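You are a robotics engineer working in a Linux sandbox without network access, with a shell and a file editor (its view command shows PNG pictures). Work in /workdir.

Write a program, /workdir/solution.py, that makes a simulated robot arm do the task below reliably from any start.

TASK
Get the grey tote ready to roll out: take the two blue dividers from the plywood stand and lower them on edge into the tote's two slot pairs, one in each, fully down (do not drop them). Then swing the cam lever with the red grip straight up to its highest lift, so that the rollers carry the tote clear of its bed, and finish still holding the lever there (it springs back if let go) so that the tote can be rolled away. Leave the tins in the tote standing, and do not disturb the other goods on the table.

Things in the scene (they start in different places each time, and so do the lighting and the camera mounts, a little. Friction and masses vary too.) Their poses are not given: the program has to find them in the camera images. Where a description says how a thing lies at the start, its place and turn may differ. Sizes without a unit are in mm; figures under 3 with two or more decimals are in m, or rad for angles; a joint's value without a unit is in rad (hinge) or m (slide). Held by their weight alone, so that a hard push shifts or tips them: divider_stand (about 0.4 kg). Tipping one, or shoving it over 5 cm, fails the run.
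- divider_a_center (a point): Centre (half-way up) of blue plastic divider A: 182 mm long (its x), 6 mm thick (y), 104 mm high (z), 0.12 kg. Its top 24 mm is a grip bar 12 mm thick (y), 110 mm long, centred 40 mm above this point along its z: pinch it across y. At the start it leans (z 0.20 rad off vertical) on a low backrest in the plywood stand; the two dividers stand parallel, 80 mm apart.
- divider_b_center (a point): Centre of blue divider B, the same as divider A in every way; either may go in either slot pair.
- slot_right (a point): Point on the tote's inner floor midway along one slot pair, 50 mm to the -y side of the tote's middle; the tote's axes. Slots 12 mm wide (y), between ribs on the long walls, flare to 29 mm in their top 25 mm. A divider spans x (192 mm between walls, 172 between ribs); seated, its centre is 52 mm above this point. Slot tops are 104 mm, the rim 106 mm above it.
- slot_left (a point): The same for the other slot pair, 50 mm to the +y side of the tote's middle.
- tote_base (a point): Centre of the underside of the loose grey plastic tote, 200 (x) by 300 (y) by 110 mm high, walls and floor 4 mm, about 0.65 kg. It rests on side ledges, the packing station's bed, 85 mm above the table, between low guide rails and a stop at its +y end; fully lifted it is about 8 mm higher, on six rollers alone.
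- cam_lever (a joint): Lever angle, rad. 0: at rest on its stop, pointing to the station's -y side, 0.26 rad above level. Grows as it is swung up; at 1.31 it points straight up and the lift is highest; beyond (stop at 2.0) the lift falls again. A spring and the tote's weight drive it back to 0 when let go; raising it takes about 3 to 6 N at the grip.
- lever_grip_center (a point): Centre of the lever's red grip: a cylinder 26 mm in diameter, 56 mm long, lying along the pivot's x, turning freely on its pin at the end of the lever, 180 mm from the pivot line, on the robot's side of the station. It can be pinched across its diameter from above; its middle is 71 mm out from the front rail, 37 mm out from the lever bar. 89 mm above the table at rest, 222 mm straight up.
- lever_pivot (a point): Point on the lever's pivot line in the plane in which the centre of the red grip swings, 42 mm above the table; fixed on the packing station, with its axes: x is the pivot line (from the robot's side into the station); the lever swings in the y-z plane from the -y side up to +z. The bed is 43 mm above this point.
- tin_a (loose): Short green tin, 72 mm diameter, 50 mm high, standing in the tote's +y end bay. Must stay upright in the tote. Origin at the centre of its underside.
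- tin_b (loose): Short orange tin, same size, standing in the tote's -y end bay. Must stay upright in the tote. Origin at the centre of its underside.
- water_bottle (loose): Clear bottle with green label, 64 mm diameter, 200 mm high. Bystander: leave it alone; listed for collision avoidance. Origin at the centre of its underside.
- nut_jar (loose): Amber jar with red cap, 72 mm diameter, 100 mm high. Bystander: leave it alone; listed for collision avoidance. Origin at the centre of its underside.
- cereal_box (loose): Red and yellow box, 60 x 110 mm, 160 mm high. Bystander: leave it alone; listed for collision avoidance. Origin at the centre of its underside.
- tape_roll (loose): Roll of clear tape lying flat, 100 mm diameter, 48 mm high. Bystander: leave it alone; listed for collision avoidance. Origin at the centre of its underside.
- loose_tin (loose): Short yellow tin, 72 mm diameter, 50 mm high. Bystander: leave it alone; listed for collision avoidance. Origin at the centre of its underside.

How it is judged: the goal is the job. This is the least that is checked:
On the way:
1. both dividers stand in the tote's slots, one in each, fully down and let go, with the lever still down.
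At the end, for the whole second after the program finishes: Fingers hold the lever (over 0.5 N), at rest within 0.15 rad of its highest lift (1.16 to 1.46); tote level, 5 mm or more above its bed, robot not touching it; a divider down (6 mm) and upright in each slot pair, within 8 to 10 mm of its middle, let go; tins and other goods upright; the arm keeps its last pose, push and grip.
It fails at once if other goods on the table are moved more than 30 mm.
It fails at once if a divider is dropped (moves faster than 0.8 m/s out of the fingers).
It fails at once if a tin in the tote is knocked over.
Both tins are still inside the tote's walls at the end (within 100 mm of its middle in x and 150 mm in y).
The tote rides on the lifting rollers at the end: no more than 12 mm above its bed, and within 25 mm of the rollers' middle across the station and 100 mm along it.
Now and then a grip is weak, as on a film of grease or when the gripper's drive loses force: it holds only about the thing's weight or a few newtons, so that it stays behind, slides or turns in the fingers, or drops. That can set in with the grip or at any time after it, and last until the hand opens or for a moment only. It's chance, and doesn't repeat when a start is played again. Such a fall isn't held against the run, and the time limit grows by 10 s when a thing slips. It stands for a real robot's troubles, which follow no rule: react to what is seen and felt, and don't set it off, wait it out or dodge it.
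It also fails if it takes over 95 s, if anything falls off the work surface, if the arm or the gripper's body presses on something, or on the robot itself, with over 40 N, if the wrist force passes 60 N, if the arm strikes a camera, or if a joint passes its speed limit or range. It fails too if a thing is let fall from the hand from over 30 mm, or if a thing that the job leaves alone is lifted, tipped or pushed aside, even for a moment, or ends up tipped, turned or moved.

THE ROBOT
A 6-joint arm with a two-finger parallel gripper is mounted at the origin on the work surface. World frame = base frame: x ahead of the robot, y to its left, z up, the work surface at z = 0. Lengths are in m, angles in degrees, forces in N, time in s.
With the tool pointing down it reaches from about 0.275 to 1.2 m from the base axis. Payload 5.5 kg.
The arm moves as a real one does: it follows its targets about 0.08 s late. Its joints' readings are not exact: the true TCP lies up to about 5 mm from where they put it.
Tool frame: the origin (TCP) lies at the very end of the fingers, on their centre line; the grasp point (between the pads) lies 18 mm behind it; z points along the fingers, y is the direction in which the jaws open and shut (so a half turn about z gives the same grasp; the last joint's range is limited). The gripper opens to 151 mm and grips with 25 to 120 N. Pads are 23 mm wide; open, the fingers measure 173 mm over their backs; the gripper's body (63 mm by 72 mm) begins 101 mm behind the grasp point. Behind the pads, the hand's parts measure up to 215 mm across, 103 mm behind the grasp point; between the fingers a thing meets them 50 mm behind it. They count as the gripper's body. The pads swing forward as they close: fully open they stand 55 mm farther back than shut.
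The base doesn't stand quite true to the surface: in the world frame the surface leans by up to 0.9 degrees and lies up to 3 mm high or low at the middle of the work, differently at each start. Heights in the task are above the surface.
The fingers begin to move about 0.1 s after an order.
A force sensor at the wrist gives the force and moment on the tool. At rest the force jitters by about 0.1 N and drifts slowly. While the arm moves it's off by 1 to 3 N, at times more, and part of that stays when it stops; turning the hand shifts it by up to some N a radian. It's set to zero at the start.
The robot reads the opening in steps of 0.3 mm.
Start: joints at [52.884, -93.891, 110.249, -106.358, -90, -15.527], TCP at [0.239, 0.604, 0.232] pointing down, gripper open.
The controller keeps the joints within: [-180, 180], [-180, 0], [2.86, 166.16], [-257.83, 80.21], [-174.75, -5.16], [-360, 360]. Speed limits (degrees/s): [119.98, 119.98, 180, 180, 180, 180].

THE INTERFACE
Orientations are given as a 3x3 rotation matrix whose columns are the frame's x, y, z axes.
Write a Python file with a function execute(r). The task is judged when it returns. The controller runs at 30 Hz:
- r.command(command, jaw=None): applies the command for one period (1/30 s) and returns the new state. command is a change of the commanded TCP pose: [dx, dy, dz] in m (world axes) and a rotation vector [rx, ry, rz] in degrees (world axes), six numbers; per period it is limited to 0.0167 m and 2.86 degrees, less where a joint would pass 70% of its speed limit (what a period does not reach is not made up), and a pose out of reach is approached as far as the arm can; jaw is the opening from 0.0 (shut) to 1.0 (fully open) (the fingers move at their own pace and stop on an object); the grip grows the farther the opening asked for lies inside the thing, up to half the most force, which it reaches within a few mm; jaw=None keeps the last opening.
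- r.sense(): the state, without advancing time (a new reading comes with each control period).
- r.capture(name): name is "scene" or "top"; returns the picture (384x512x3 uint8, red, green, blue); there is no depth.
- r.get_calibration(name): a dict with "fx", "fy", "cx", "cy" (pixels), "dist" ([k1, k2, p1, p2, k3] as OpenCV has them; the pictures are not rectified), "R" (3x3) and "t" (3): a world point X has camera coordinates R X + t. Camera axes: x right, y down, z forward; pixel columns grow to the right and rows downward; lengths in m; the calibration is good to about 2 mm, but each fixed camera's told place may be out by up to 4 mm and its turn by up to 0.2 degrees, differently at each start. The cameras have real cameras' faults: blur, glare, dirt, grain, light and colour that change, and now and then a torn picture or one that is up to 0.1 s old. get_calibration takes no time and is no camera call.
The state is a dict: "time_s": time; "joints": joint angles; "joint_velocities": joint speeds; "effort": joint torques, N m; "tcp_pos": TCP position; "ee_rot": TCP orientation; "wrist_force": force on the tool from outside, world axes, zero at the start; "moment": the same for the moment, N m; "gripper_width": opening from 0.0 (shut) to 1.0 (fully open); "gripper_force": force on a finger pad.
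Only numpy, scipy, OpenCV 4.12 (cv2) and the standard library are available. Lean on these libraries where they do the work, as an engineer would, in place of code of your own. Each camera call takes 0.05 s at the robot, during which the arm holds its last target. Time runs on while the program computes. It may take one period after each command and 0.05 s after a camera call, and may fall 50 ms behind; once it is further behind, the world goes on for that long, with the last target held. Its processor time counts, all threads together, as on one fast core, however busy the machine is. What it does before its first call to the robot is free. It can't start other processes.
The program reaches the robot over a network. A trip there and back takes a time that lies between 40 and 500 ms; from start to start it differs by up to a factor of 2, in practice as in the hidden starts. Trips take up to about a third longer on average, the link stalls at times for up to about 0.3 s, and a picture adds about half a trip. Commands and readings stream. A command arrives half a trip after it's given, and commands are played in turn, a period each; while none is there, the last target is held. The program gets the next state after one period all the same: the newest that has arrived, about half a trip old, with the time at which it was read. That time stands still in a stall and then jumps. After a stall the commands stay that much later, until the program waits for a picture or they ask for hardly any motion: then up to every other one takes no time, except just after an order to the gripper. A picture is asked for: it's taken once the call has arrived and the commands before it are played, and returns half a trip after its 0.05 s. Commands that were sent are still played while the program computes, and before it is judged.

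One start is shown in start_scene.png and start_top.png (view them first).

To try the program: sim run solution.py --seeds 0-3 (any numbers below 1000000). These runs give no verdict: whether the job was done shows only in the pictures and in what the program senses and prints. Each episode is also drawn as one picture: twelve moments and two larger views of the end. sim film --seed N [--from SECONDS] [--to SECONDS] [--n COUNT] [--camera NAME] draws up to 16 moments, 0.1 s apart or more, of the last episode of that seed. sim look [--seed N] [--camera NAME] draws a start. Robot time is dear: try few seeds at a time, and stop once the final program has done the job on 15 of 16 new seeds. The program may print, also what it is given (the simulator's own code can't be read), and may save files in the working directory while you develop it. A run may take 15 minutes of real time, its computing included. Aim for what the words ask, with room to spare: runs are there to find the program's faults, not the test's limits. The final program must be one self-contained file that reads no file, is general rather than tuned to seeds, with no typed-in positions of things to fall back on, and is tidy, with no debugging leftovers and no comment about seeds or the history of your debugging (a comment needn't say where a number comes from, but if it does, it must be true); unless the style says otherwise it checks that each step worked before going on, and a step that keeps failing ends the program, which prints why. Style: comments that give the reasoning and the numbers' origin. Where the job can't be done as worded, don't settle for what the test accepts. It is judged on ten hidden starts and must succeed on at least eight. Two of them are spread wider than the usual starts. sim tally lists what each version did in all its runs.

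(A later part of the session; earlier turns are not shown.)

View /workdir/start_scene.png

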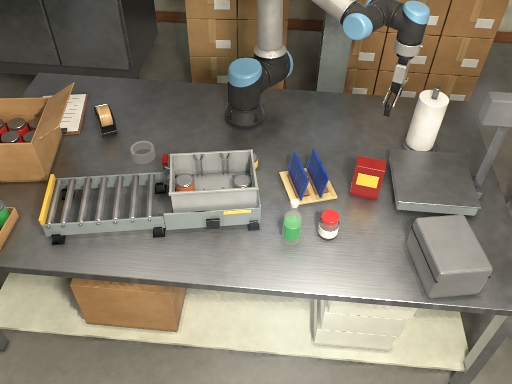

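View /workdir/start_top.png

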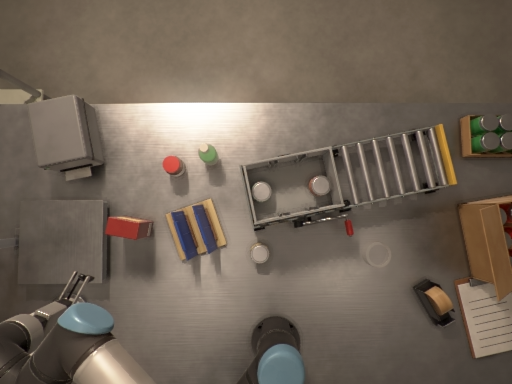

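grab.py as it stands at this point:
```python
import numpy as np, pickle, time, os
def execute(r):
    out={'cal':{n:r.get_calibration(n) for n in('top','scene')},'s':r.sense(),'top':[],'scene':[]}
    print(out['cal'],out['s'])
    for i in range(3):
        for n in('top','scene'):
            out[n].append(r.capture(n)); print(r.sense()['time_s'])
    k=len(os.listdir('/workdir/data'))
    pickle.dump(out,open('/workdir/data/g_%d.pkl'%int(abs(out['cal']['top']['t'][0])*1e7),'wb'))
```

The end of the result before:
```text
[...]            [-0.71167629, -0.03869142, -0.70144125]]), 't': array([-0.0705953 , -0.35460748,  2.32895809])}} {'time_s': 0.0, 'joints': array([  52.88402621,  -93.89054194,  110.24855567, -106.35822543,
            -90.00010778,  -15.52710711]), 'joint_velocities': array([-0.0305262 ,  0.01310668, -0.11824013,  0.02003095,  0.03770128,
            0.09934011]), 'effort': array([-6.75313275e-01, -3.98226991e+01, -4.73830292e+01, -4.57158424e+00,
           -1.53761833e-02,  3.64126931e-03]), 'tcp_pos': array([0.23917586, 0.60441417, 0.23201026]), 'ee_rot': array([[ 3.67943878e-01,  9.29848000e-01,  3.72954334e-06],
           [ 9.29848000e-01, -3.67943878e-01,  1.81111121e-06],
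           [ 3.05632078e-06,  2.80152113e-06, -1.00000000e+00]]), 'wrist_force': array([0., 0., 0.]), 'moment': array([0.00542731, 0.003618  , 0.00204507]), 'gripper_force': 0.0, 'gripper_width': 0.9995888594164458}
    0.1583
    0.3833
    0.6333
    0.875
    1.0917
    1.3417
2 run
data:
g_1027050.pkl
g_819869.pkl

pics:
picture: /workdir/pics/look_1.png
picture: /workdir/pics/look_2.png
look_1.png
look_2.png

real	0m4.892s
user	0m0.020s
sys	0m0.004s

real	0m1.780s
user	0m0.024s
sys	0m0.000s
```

```bash
cd /workdir; for s in $(seq 2 17); do sim look --seed $s --camera top; sim look --seed $s --camera scene; done >/dev/null; ls pics; python3 -c "
import cv2,numpy as np
print(cv2.imread('pics/look_1.png').shape,cv2.imread('pics/look_3.png').shape)
T=[cv2.imread('pics/look_%d.png'%(3+2*i)) for i in range(16)]
S=[cv2.imread('pics/look_%d.png'%(4+2*i)) for i in range(16)]
for n,L in(('t',T),('s',S)):
  cv2.imwrite(n+'.png',np.vstack([np.hstack(L[4*j:4*j+4]) for j in range(4)]))
"
```

View /workdir/t.png

View /workdir/s.png

```text
look_1.png
look_10.png
look_11.png
look_12.png
look_13.png
look_14.png
look_15.png
look_16.png
look_17.png
look_18.png
look_19.png
look_2.png
look_20.png
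look_21.png
look_22.png
look_23.png
look_24.png
look_25.png
look_26.png
look_27.png
look_28.png
look_29.png
look_3.png
look_30.png
look_31.png
look_32.png
look_33.png
look_34.png
look_4.png
look_5.png
look_6.png
look_7.png
look_8.png
look_9.png
(384, 512, 3) (384, 512, 3)
```

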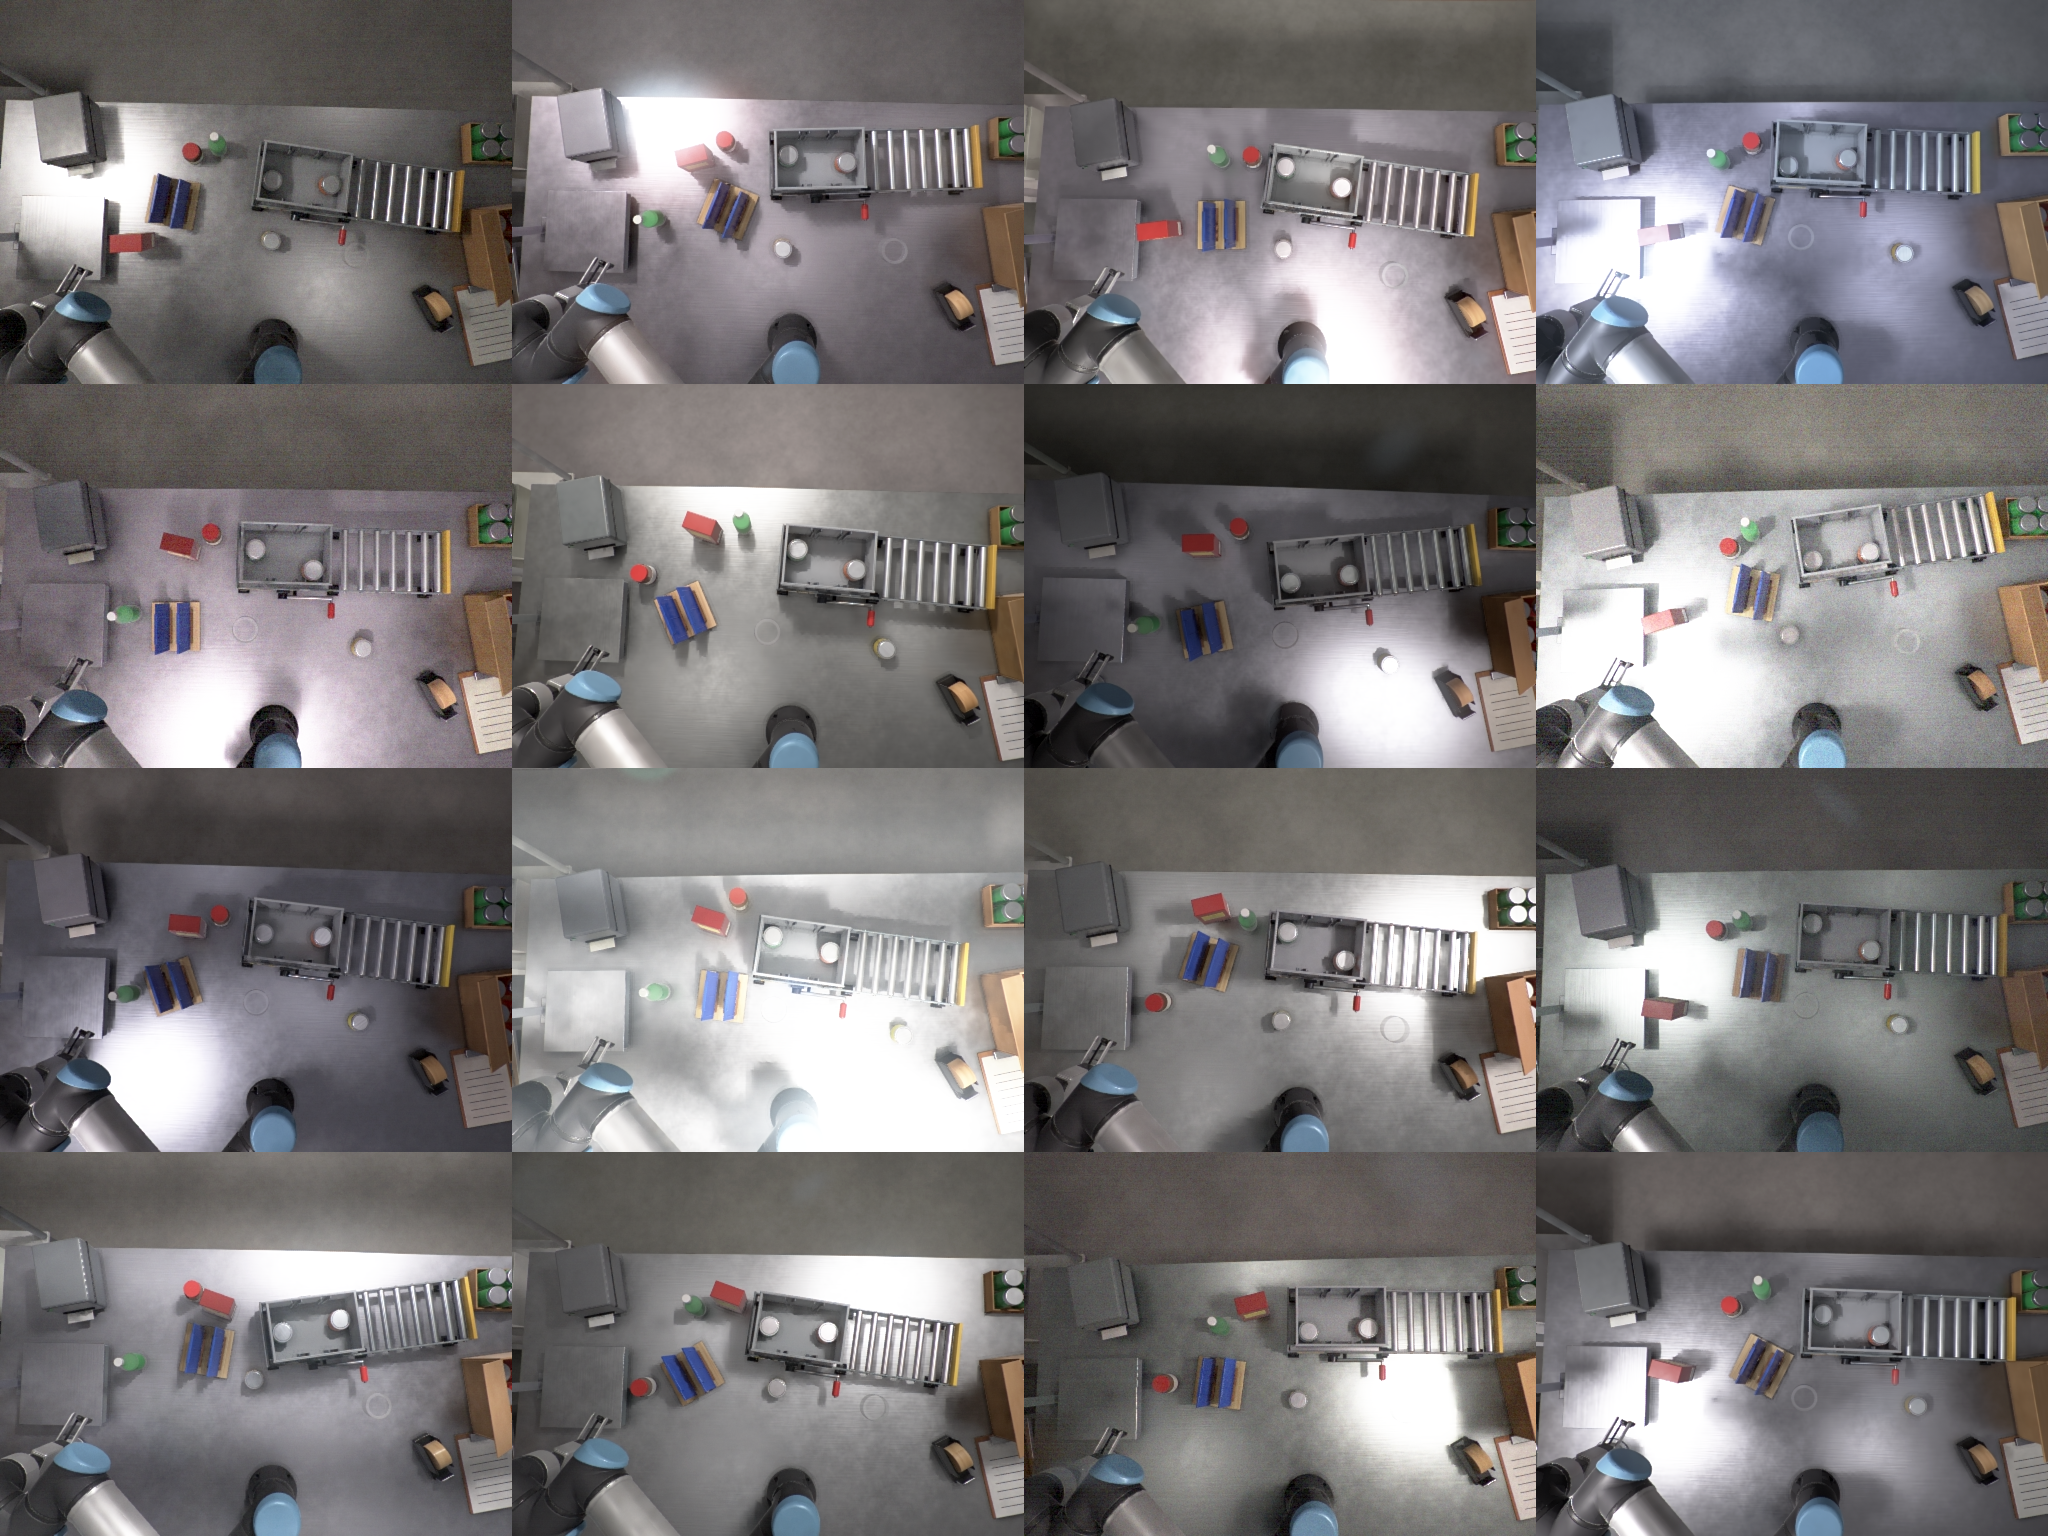

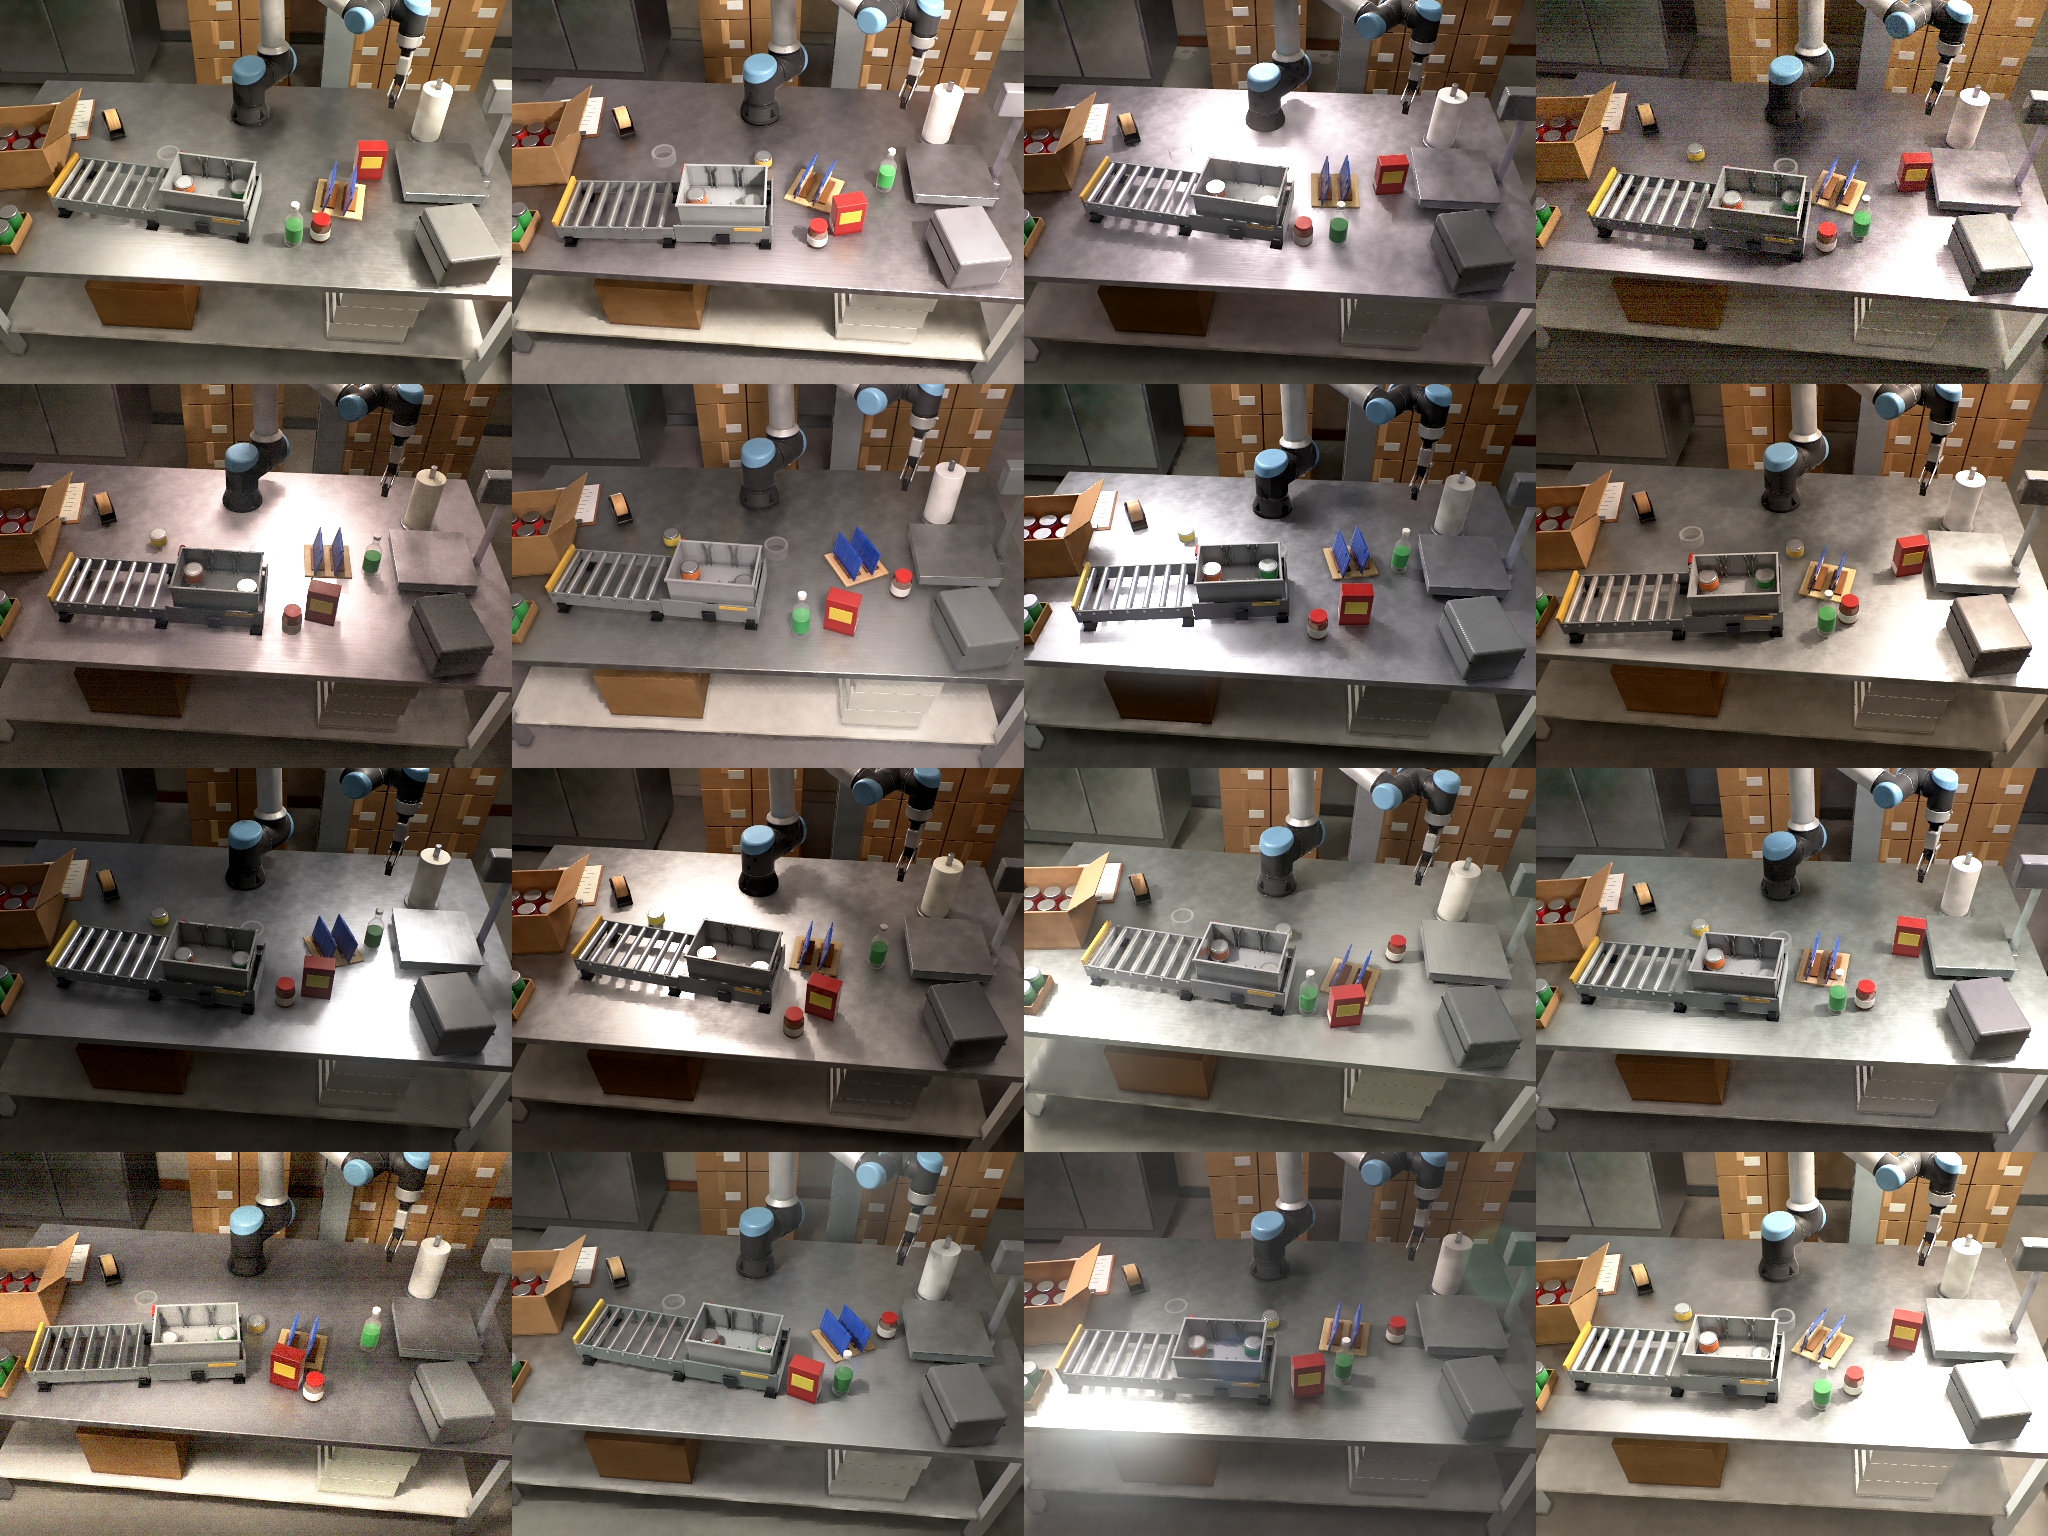

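```bash
cd /workdir; mv data/g_819869.pkl data/s0.pkl; mv data/g_1027050.pkl data/s1.pkl; sed -i '/print/{s/; print.*//;/^ *print/d}' grab.py; cat grab.py; for s in $(seq 2 19); do sim run grab.py --seeds $s >/dev/null; mv data/g_*.pkl data/s$s.pkl; done; ls data
cat > view.py <<'E'
import pickle,numpy as np,cv2
def load(s): return pickle.load(open(f'/workdir/data/s{s}.pkl','rb'))
def tile(L,n):
    while len(L)%n: L.append(np.zeros_like(L[0]))
    return np.vstack([np.hstack(L[i:i+n]) for i in range(0,len(L),n)])
if __name__=='__main__':
    L=[]
    for s in (0,2,5,6,8,9,11,12,13):
        d=load(s); a=np.mean(d['top'],0).astype(np.uint8)
        L.append(cv2.resize(a[115:245,225:385,::-1],None,fx=4,fy=4,interpolation=cv2.INTER_CUBIC))
        for n in('top','scene'):
            c=d['cal'][n]; print(s,n,(-c['R'].T@c['t']).round(3))
    cv2.imwrite('t.png',tile(L,3))
E
python3 view.py
```

View /workdir/t.png

```text
import numpy as np, pickle, time, os
def execute(r):
    out={'cal':{n:r.get_calibration(n) for n in('top','scene')},'s':r.sense(),'top':[],'scene':[]}
    for i in range(3):
        for n in('top','scene'):
            out[n].append(r.capture(n))
    k=len(os.listdir('/workdir/data'))
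    pickle.dump(out,open('/workdir/data/g_%d.pkl'%int(abs(out['cal']['top']['t'][0])*1e7),'wb'))
s0.pkl
s1.pkl
s10.pkl
s11.pkl
s12.pkl
s13.pkl
s14.pkl
s15.pkl
s16.pkl
s17.pkl
s18.pkl
s19.pkl
s2.pkl
s3.pkl
s4.pkl
s5.pkl
s6.pkl
s7.pkl
s8.pkl
s9.pkl
0 top [0.49  0.072 1.219]
0 scene [1.883 0.186 1.438]
2 top [0.481 0.097 1.242]
2 scene [1.898 0.188 1.426]
5 top [0.483 0.088 1.23 ]
5 scene [1.888 0.166 1.421]
6 top [0.524 0.074 1.235]
6 scene [1.899 0.187 1.416]
8 top [0.512 0.103 1.234]
8 scene [1.922 0.198 1.389]
9 top [0.495 0.097 1.243]
9 scene [1.905 0.212 1.393]
11 top [0.474 0.09  1.246]
11 scene [1.869 0.221 1.425]
12 top [0.482 0.108 1.233]
12 scene [1.875 0.213 1.445]
13 top [0.518 0.084 1.245]
13 scene [1.92  0.192 1.414]
```

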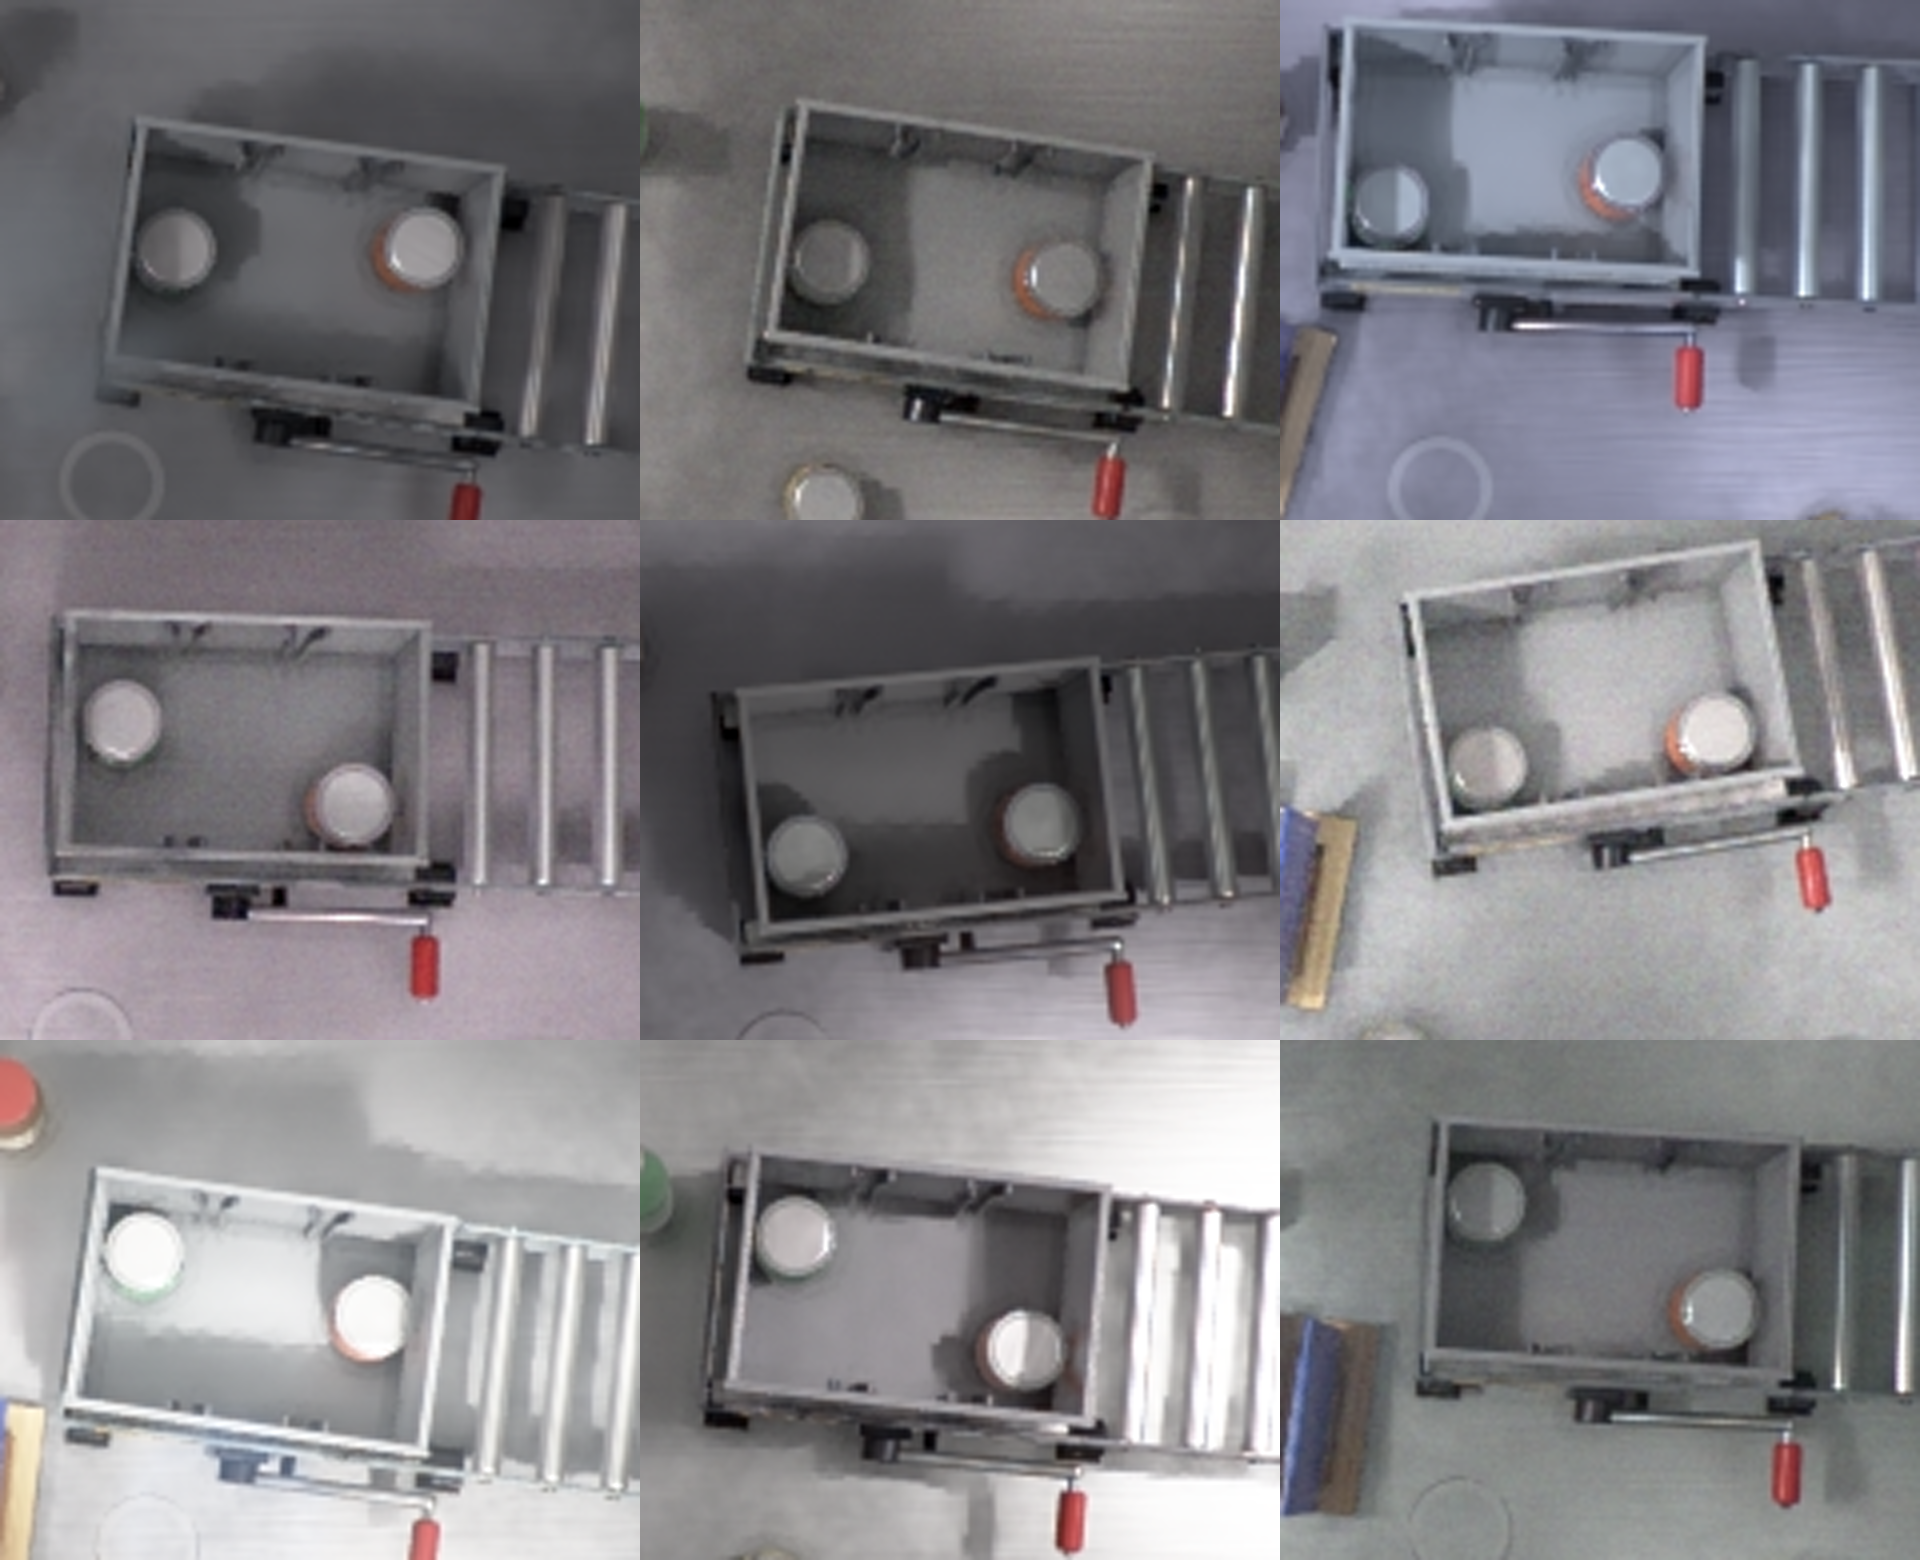

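```bash
cd /workdir; cat > p0.py <<'E'
import numpy as np, cv2
from view import *
from scipy import ndimage as ni, optimize as so
class Cam:
    def __init__(s,c):
        s.R,s.t,s.dist=np.array(c['R']),np.array(c['t']),np.array(c['dist'])
        s.K=np.array([[c['fx'],0,c['cx']],[0,c['fy'],c['cy']],[0,0,1]]); s.pos=-s.R.T@s.t
    def project(s,P):
        P=np.asarray(P,float); q=P@s.R.T+s.t; x,y=q[...,0]/q[...,2],q[...,1]/q[...,2]
        k1,k2,p1,p2,k3=s.dist; r2=x*x+y*y; f=1+r2*(k1+r2*(k2+r2*k3))
        return np.stack([s.K[0,0]*(x*f+2*p1*x*y+p2*(r2+2*x*x))+s.K[0,2],s.K[1,1]*(y*f+p1*(r2+2*y*y)+2*p2*x*y)+s.K[1,2]],-1)
    def at(s,uv,z):
        n=cv2.undistortPoints(np.asarray(uv,float).reshape(-1,1,2),s.K,s.dist)[:,0]
        d=np.c_[n,np.ones(len(n))]@s.R
        return s.pos+d*((z-s.pos[2])/d[:,2])[:,None]
def Rz(a): return np.array([[np.cos(a),-np.sin(a),0],[np.sin(a),np.cos(a),0],[0,0,1]])
def ortho(cam,img,c,yaw,xs,ys):
    X,Y=np.meshgrid(xs,ys,indexing='ij'); P=np.stack([X,Y,0*X],-1)@Rz(yaw).T+c
    uv=cam.project(P).astype(np.float32)
    return cv2.remap(img,uv[...,0],uv[...,1],cv2.INTER_CUBIC,borderMode=cv2.BORDER_REPLICATE)
if __name__=='__main__':
  L=[];L2=[]
  for s in range(20):
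    d=load(s); cam=Cam(d['cal']['top']); a=np.mean(d['top'],0).astype(np.float32)
    g=np.log(a.mean(2)+10)
    red=(a[...,0]-np.maximum(a[...,1],a[...,2]))/(a[...,0]+20)
    n,lab=cv2.connectedComponents((red>.2).astype(np.uint8))
    for i in range(1,n):
        uv=np.argwhere(lab==i)[:,::-1]
        if not 50<len(uv)<200: continue
        P=cam.at(uv,.089); w,v=np.linalg.eigh(np.cov(P[:,:2].T)); w=np.sqrt(12*w)
        if .02<w[0]<.036 and .048<w[1]<.07 and abs(P.mean(0)[1])<.4: G=P.mean(0); ax=v[:,1]*np.sign(v[0,1]); W=w
    best=(-1e9,)
    for yaw in np.radians(np.arange(-20,20,.5)):
        st=.002; xs=np.arange(0.03,.36,st); ys=np.arange(-.05,.40,st)
        o=ortho(cam,g,np.r_[G[:2],.195],yaw,xs,ys)
        def ridge(o):
            m=cv2.blur(o,(141,1)); u=m-np.roll(m,3,0); v=m-np.roll(m,-3,0); return np.clip(u,-.15,.15)+np.clip(v,-.15,.15)
        rx=ridge(o); m=cv2.blur(o,(1,91)); ry=np.clip(m-np.roll(m,3,1),-.15,.15)+np.clip(m-np.roll(m,-3,1),-.15,.15)
        S=np.roll(rx,50,0)+np.roll(rx,-50,0)+np.roll(ry,75,1)+np.roll(ry,-75,1)
        S=S[55:-55,80:-80]; i,j=np.unravel_index(S.argmax(),S.shape)
        if S.max()>best[0]: best=(S.max(),yaw,xs[i+55],ys[j+80])
    print(s,G.round(3),W.round(3),np.degrees(np.arctan2(ax[1],ax[0])).round(1),np.degrees(best[1]).round(1),np.round(best,3))
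    c=np.r_[G[:2],.195]+Rz(best[1])@[best[2],best[3],0]
    xs=np.arange(-.13,.13,.0006);ys=np.arange(-.18,.18,.0006)
    o=ortho(cam,a,c,best[1],xs,ys); L.append(o/o.mean()*120)
    c2=Cam(d['cal']['scene']); o=ortho(c2,np.mean(d['scene'],0).astype(np.float32),c,best[1],xs,ys); L2.append(o/o.mean()*120)
  m=np.mean(L,0); 
  cv2.imwrite('t.png',tile([m,np.mean(L2,0)]+L[:4]+L2[:3],3)[...,::-1].clip(0,255).astype(np.uint8))
  p=m.mean(2)[:,120:-120].mean(1); print([(round(x*1e3,1),int(v)) for x,v in zip(xs[::2],p[::2]) if .085<abs(x)<.115])
  p=m.mean(2)[100:-100].mean(0); print([(round(x*1e3,1),int(v)) for x,v in zip(ys[::2],p[::2]) if .135<abs(x)<.165])
E
python3 p0.py | sed 's/np.float64//g'
```

View /workdir/t.png

```text
0 [ 0.395 -0.23   0.089] [0.026 0.054] -7.8 -8.5 [ 1.194 -0.148  0.19   0.186]
1 [ 0.434 -0.362  0.089] [0.026 0.056] 11.0 9.0 [1.163 0.157 0.186 0.182]
2 [ 0.424 -0.244  0.089] [0.028 0.056] -7.7 -7.0 [ 1.169 -0.122  0.19   0.182]
3 [ 0.498 -0.256  0.089] [0.03  0.056] 1.8 3.5 [1.17  0.061 0.19  0.174]
4 [ 0.413 -0.175  0.089] [0.027 0.057] -9.2 -9.5 [ 1.2   -0.166  0.182  0.182]
5 [ 0.506 -0.181  0.089] [0.022 0.054] -3.2 -5.0 [ 1.082 -0.087  0.178  0.178]
6 [ 0.464 -0.204  0.089] [0.027 0.056] -2.8 -2.0 [ 1.2   -0.035  0.19   0.182]
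7 [ 0.434 -0.276  0.089] [0.029 0.058] -4.7 -3.5 [ 1.15  -0.061  0.192  0.18 ]
8 [ 0.438 -0.263  0.089] [0.023 0.055] 7.1 4.5 [1.2   0.079 0.184 0.182]
9 [ 0.533 -0.297  0.089] [0.026 0.055] 5.9 7.5 [1.147 0.131 0.194 0.186]
10 [ 0.449 -0.21   0.089] [0.025 0.055] -6.3 -7.0 [ 1.2   -0.122  0.186  0.174]
11 [ 0.393 -0.177  0.089] [0.023 0.054] -9.1 -7.5 [ 1.2   -0.131  0.186  0.182]
12 [ 0.423 -0.204  0.089] [0.024 0.053] -5.3 -5.0 [ 1.048 -0.087  0.17   0.168]
13 [ 0.46  -0.266  0.089] [0.026 0.055] -3.7 -4.5 [ 1.043 -0.079  0.184  0.19 ]
14 [ 0.459 -0.324  0.089] [0.027 0.058] 7.7 7.5 [0.934 0.131 0.19  0.182]
15 [ 0.41  -0.153  0.089] [0.025 0.056] -7.6 -7.0 [ 0.891 -0.122  0.17   0.164]
16 [ 0.41  -0.153  0.089] [0.025 0.056] -7.6 -7.5 [ 0.366 -0.131  0.248  0.118]
17 [ 0.46  -0.275  0.089] [0.025 0.052] -1.3 -2.0 [ 1.159 -0.035  0.182  0.176]
18 [ 0.441 -0.163  0.089] [0.025 0.055] -5.7 -8.0 [ 1.2   -0.14   0.186  0.18 ]
19 [ 0.441 -0.163  0.089] [0.025 0.055] -5.7 -8.0 [ 0.654 -0.14   0.242  0.134]
[((-114.4), 99), ((-113.2), 97), ((-112.0), 96), ((-110.8), 96), ((-109.6), 97), ((-108.4), 100), ((-107.2), 104), ((-106.0), 111), ((-104.8), 120), ((-103.6), 130), ((-102.4), 140), ((-101.2), 146), ((-100.0), 149), ((-98.8), 147), ((-97.6), 141), ((-96.4), 131), ((-95.2), 119), ((-94.0), 107), ((-92.8), 98), ((-91.6), 93), ((-90.4), 91), ((-89.2), 92), ((-88.0), 93), ((-86.8), 96), ((-85.6), 99), ((86.0), 102), ((87.2), 102), ((88.4), 102), ((89.6), 102), ((90.8), 102), ((92.0), 104), ((93.2), 109), ((94.4), 117), ((95.6), 127), ((96.8), 137), ((98.0), 147), ((99.2), 153), ((100.4), 155), ((101.6), 153), ((102.8), 147), ((104.0), 139), ((105.2), 131), ((106.4), 125), ((107.6), 121), ((108.8), 120), ((110.0), 120), ((111.2), 120), ((112.4), 121), ((113.6), 122), ((114.8), 123)]
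[((-164.4), 102), ((-163.2), 102), ((-162.0), 102), ((-160.8), 102), ((-159.6), 103), ((-158.4), 106), ((-157.2), 113), ((-156.0), 122), ((-154.8), 132), ((-153.6), 141), ((-152.4), 149), ((-151.2), 155), ((-150.0), 158), ((-148.8), 158), ((-147.6), 154), ((-146.4), 147), ((-145.2), 140), ((-144.0), 133), ((-142.8), 127), ((-141.6), 124), ((-140.4), 122), ((-139.2), 120), ((-138.0), 119), ((-136.8), 118), ((-135.6), 116), ((135.6), 89), ((136.8), 86), ((138.0), 85), ((139.2), 84), ((140.4), 87), ((141.6), 94), ((142.8), 105), ((144.0), 117), ((145.2), 130), ((146.4), 141), ((147.6), 149), ((148.8), 154), ((150.0), 152), ((151.2), 144), ((152.4), 132), ((153.6), 117), ((154.8), 104), ((156.0), 94), ((157.2), 88), ((158.4), 85), ((159.6), 85), ((160.8), 88), ((162.0), 92), ((163.2), 96), ((164.4), 99)]
```

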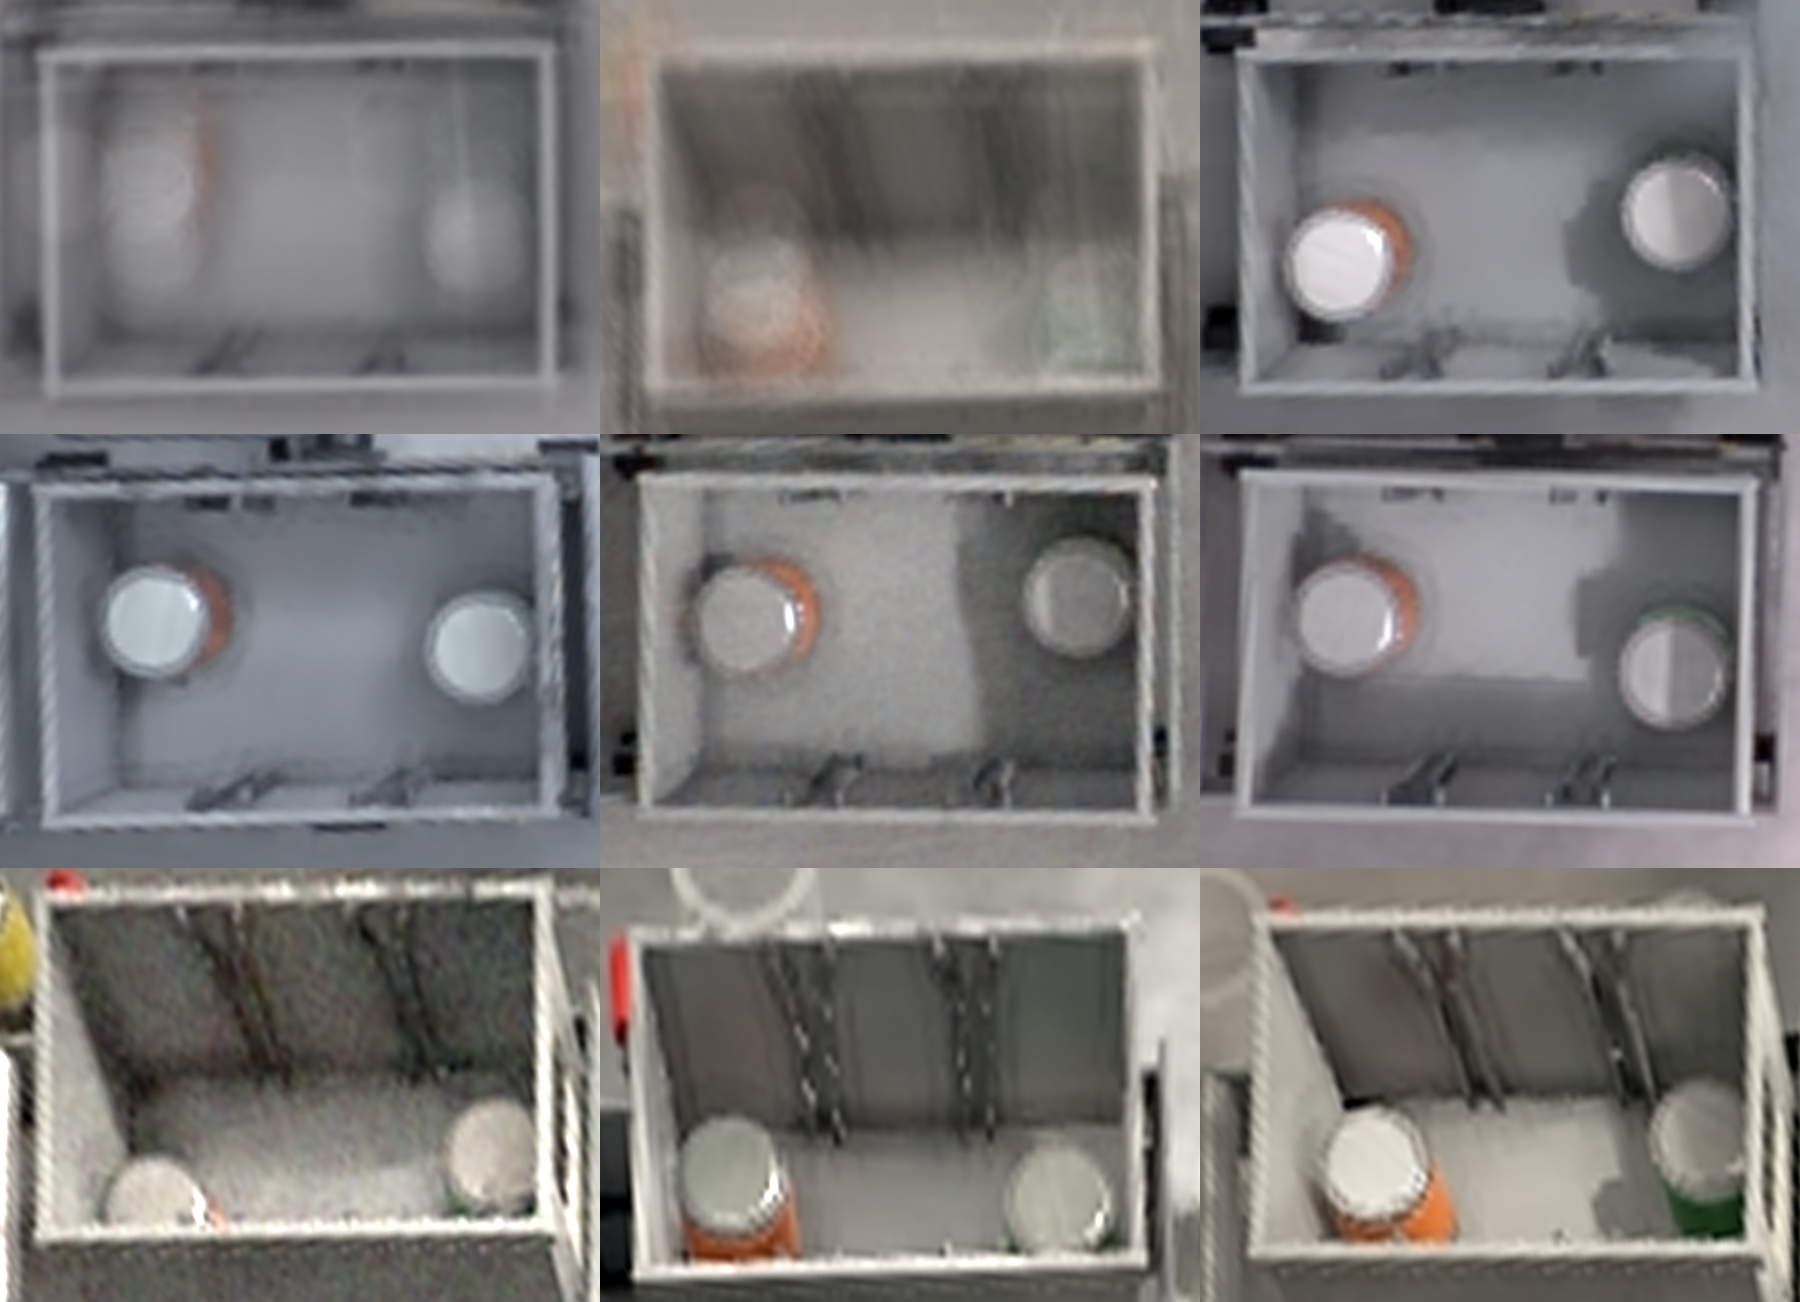

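```bash
cd /workdir; cat > p1.py <<'E'
from p0 import *
L=[];M=[]
for s in (1,5,6,8,9,11,13,16,19,14):
    d=load(s)
    for n,(x0,y0) in(('top',(130,170)),('scene',(265,130))):
        a=np.mean(d[n],0).astype(np.float32)
        w=np.median(a[100:300,100:420].reshape(-1,3)/a[100:300,100:420].reshape(-1,3).mean(1,keepdims=True).clip(1),0)
        a=a/w
        b=(a[...,2]-(a[...,0]+a[...,1])/2)
        c=a[y0:y0+110,x0:x0+120]; e=b[y0:y0+110,x0:x0+120]; f=(b/(a[...,2]+20))[y0:y0+110,x0:x0+120]
        print(s,n,w.round(2),np.percentile(e,[50,97,99]).round(),np.percentile(f,[50,97,99]).round(2))
        L.append(cv2.resize(np.hstack([c,np.dstack([f*300+60]*3)]).clip(0,255).astype(np.uint8)[...,::-1],None,fx=2,fy=2,interpolation=cv2.INTER_NEAREST))
cv2.imwrite('t.png',tile(L,4))
E
python3 p1.py
```

View /workdir/t.png

```text
1 top [0.95 0.99 1.06] [-3. 42. 58.] [-0.02  0.33  0.4 ]
1 scene [1.02 1.01 0.97] [ 2. 14. 37.] [0.01 0.11 0.25]
5 top [0.94 0.95 1.11] [-5. 29. 60.] [-0.03  0.21  0.32]
5 scene [1.08 0.98 0.95] [-0. 20. 64.] [-0.    0.09  0.34]
6 top [1.03 0.96 1.01] [-0. 57. 69.] [-0.    0.41  0.44]
6 scene [1.1  0.97 0.94] [15. 30. 44.] [0.05 0.21 0.27]
8 top [1.   0.98 1.02] [ 0. 46. 49.] [0.   0.43 0.45]
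8 scene [1.01 0.98 1.  ] [ 0. 72. 78.] [0.   0.42 0.45]
9 top [1. 1. 1.] [-0. 34. 63.] [-0.    0.22  0.32]
9 scene [1.1  1.   0.91] [ 1. 37. 49.] [0.01 0.12 0.31]
11 top [1. 1. 1.] [-0. 80. 90.] [-0.    0.37  0.39]
11 scene [1.08 0.99 0.93] [-1. 19. 55.] [-0.01  0.13  0.39]
13 top [0.99 1.01 1.  ] [-0. 25. 40.] [-0.    0.2   0.26]
13 scene [1.02 1.02 0.96] [-2. 14. 76.] [-0.01  0.07  0.35]
16 top [1.01 1.   0.98] [-1. 76. 80.] [-0.    0.47  0.5 ]
16 scene [1.02 1.   0.97] [-1. 20. 53.] [-0.01  0.15  0.31]
19 top [1.01 0.99 1.  ] [-0. 53. 57.] [-0.    0.37  0.4 ]
19 scene [1.05 1.01 0.94] [-2. 32. 84.] [-0.01  0.18  0.38]
14 top [0.99 0.98 1.02] [ 0. 68. 81.] [0.   0.39 0.42]
14 scene [1.08 1.   0.92] [-2. 18. 86.] [-0.02  0.12  0.42]
```

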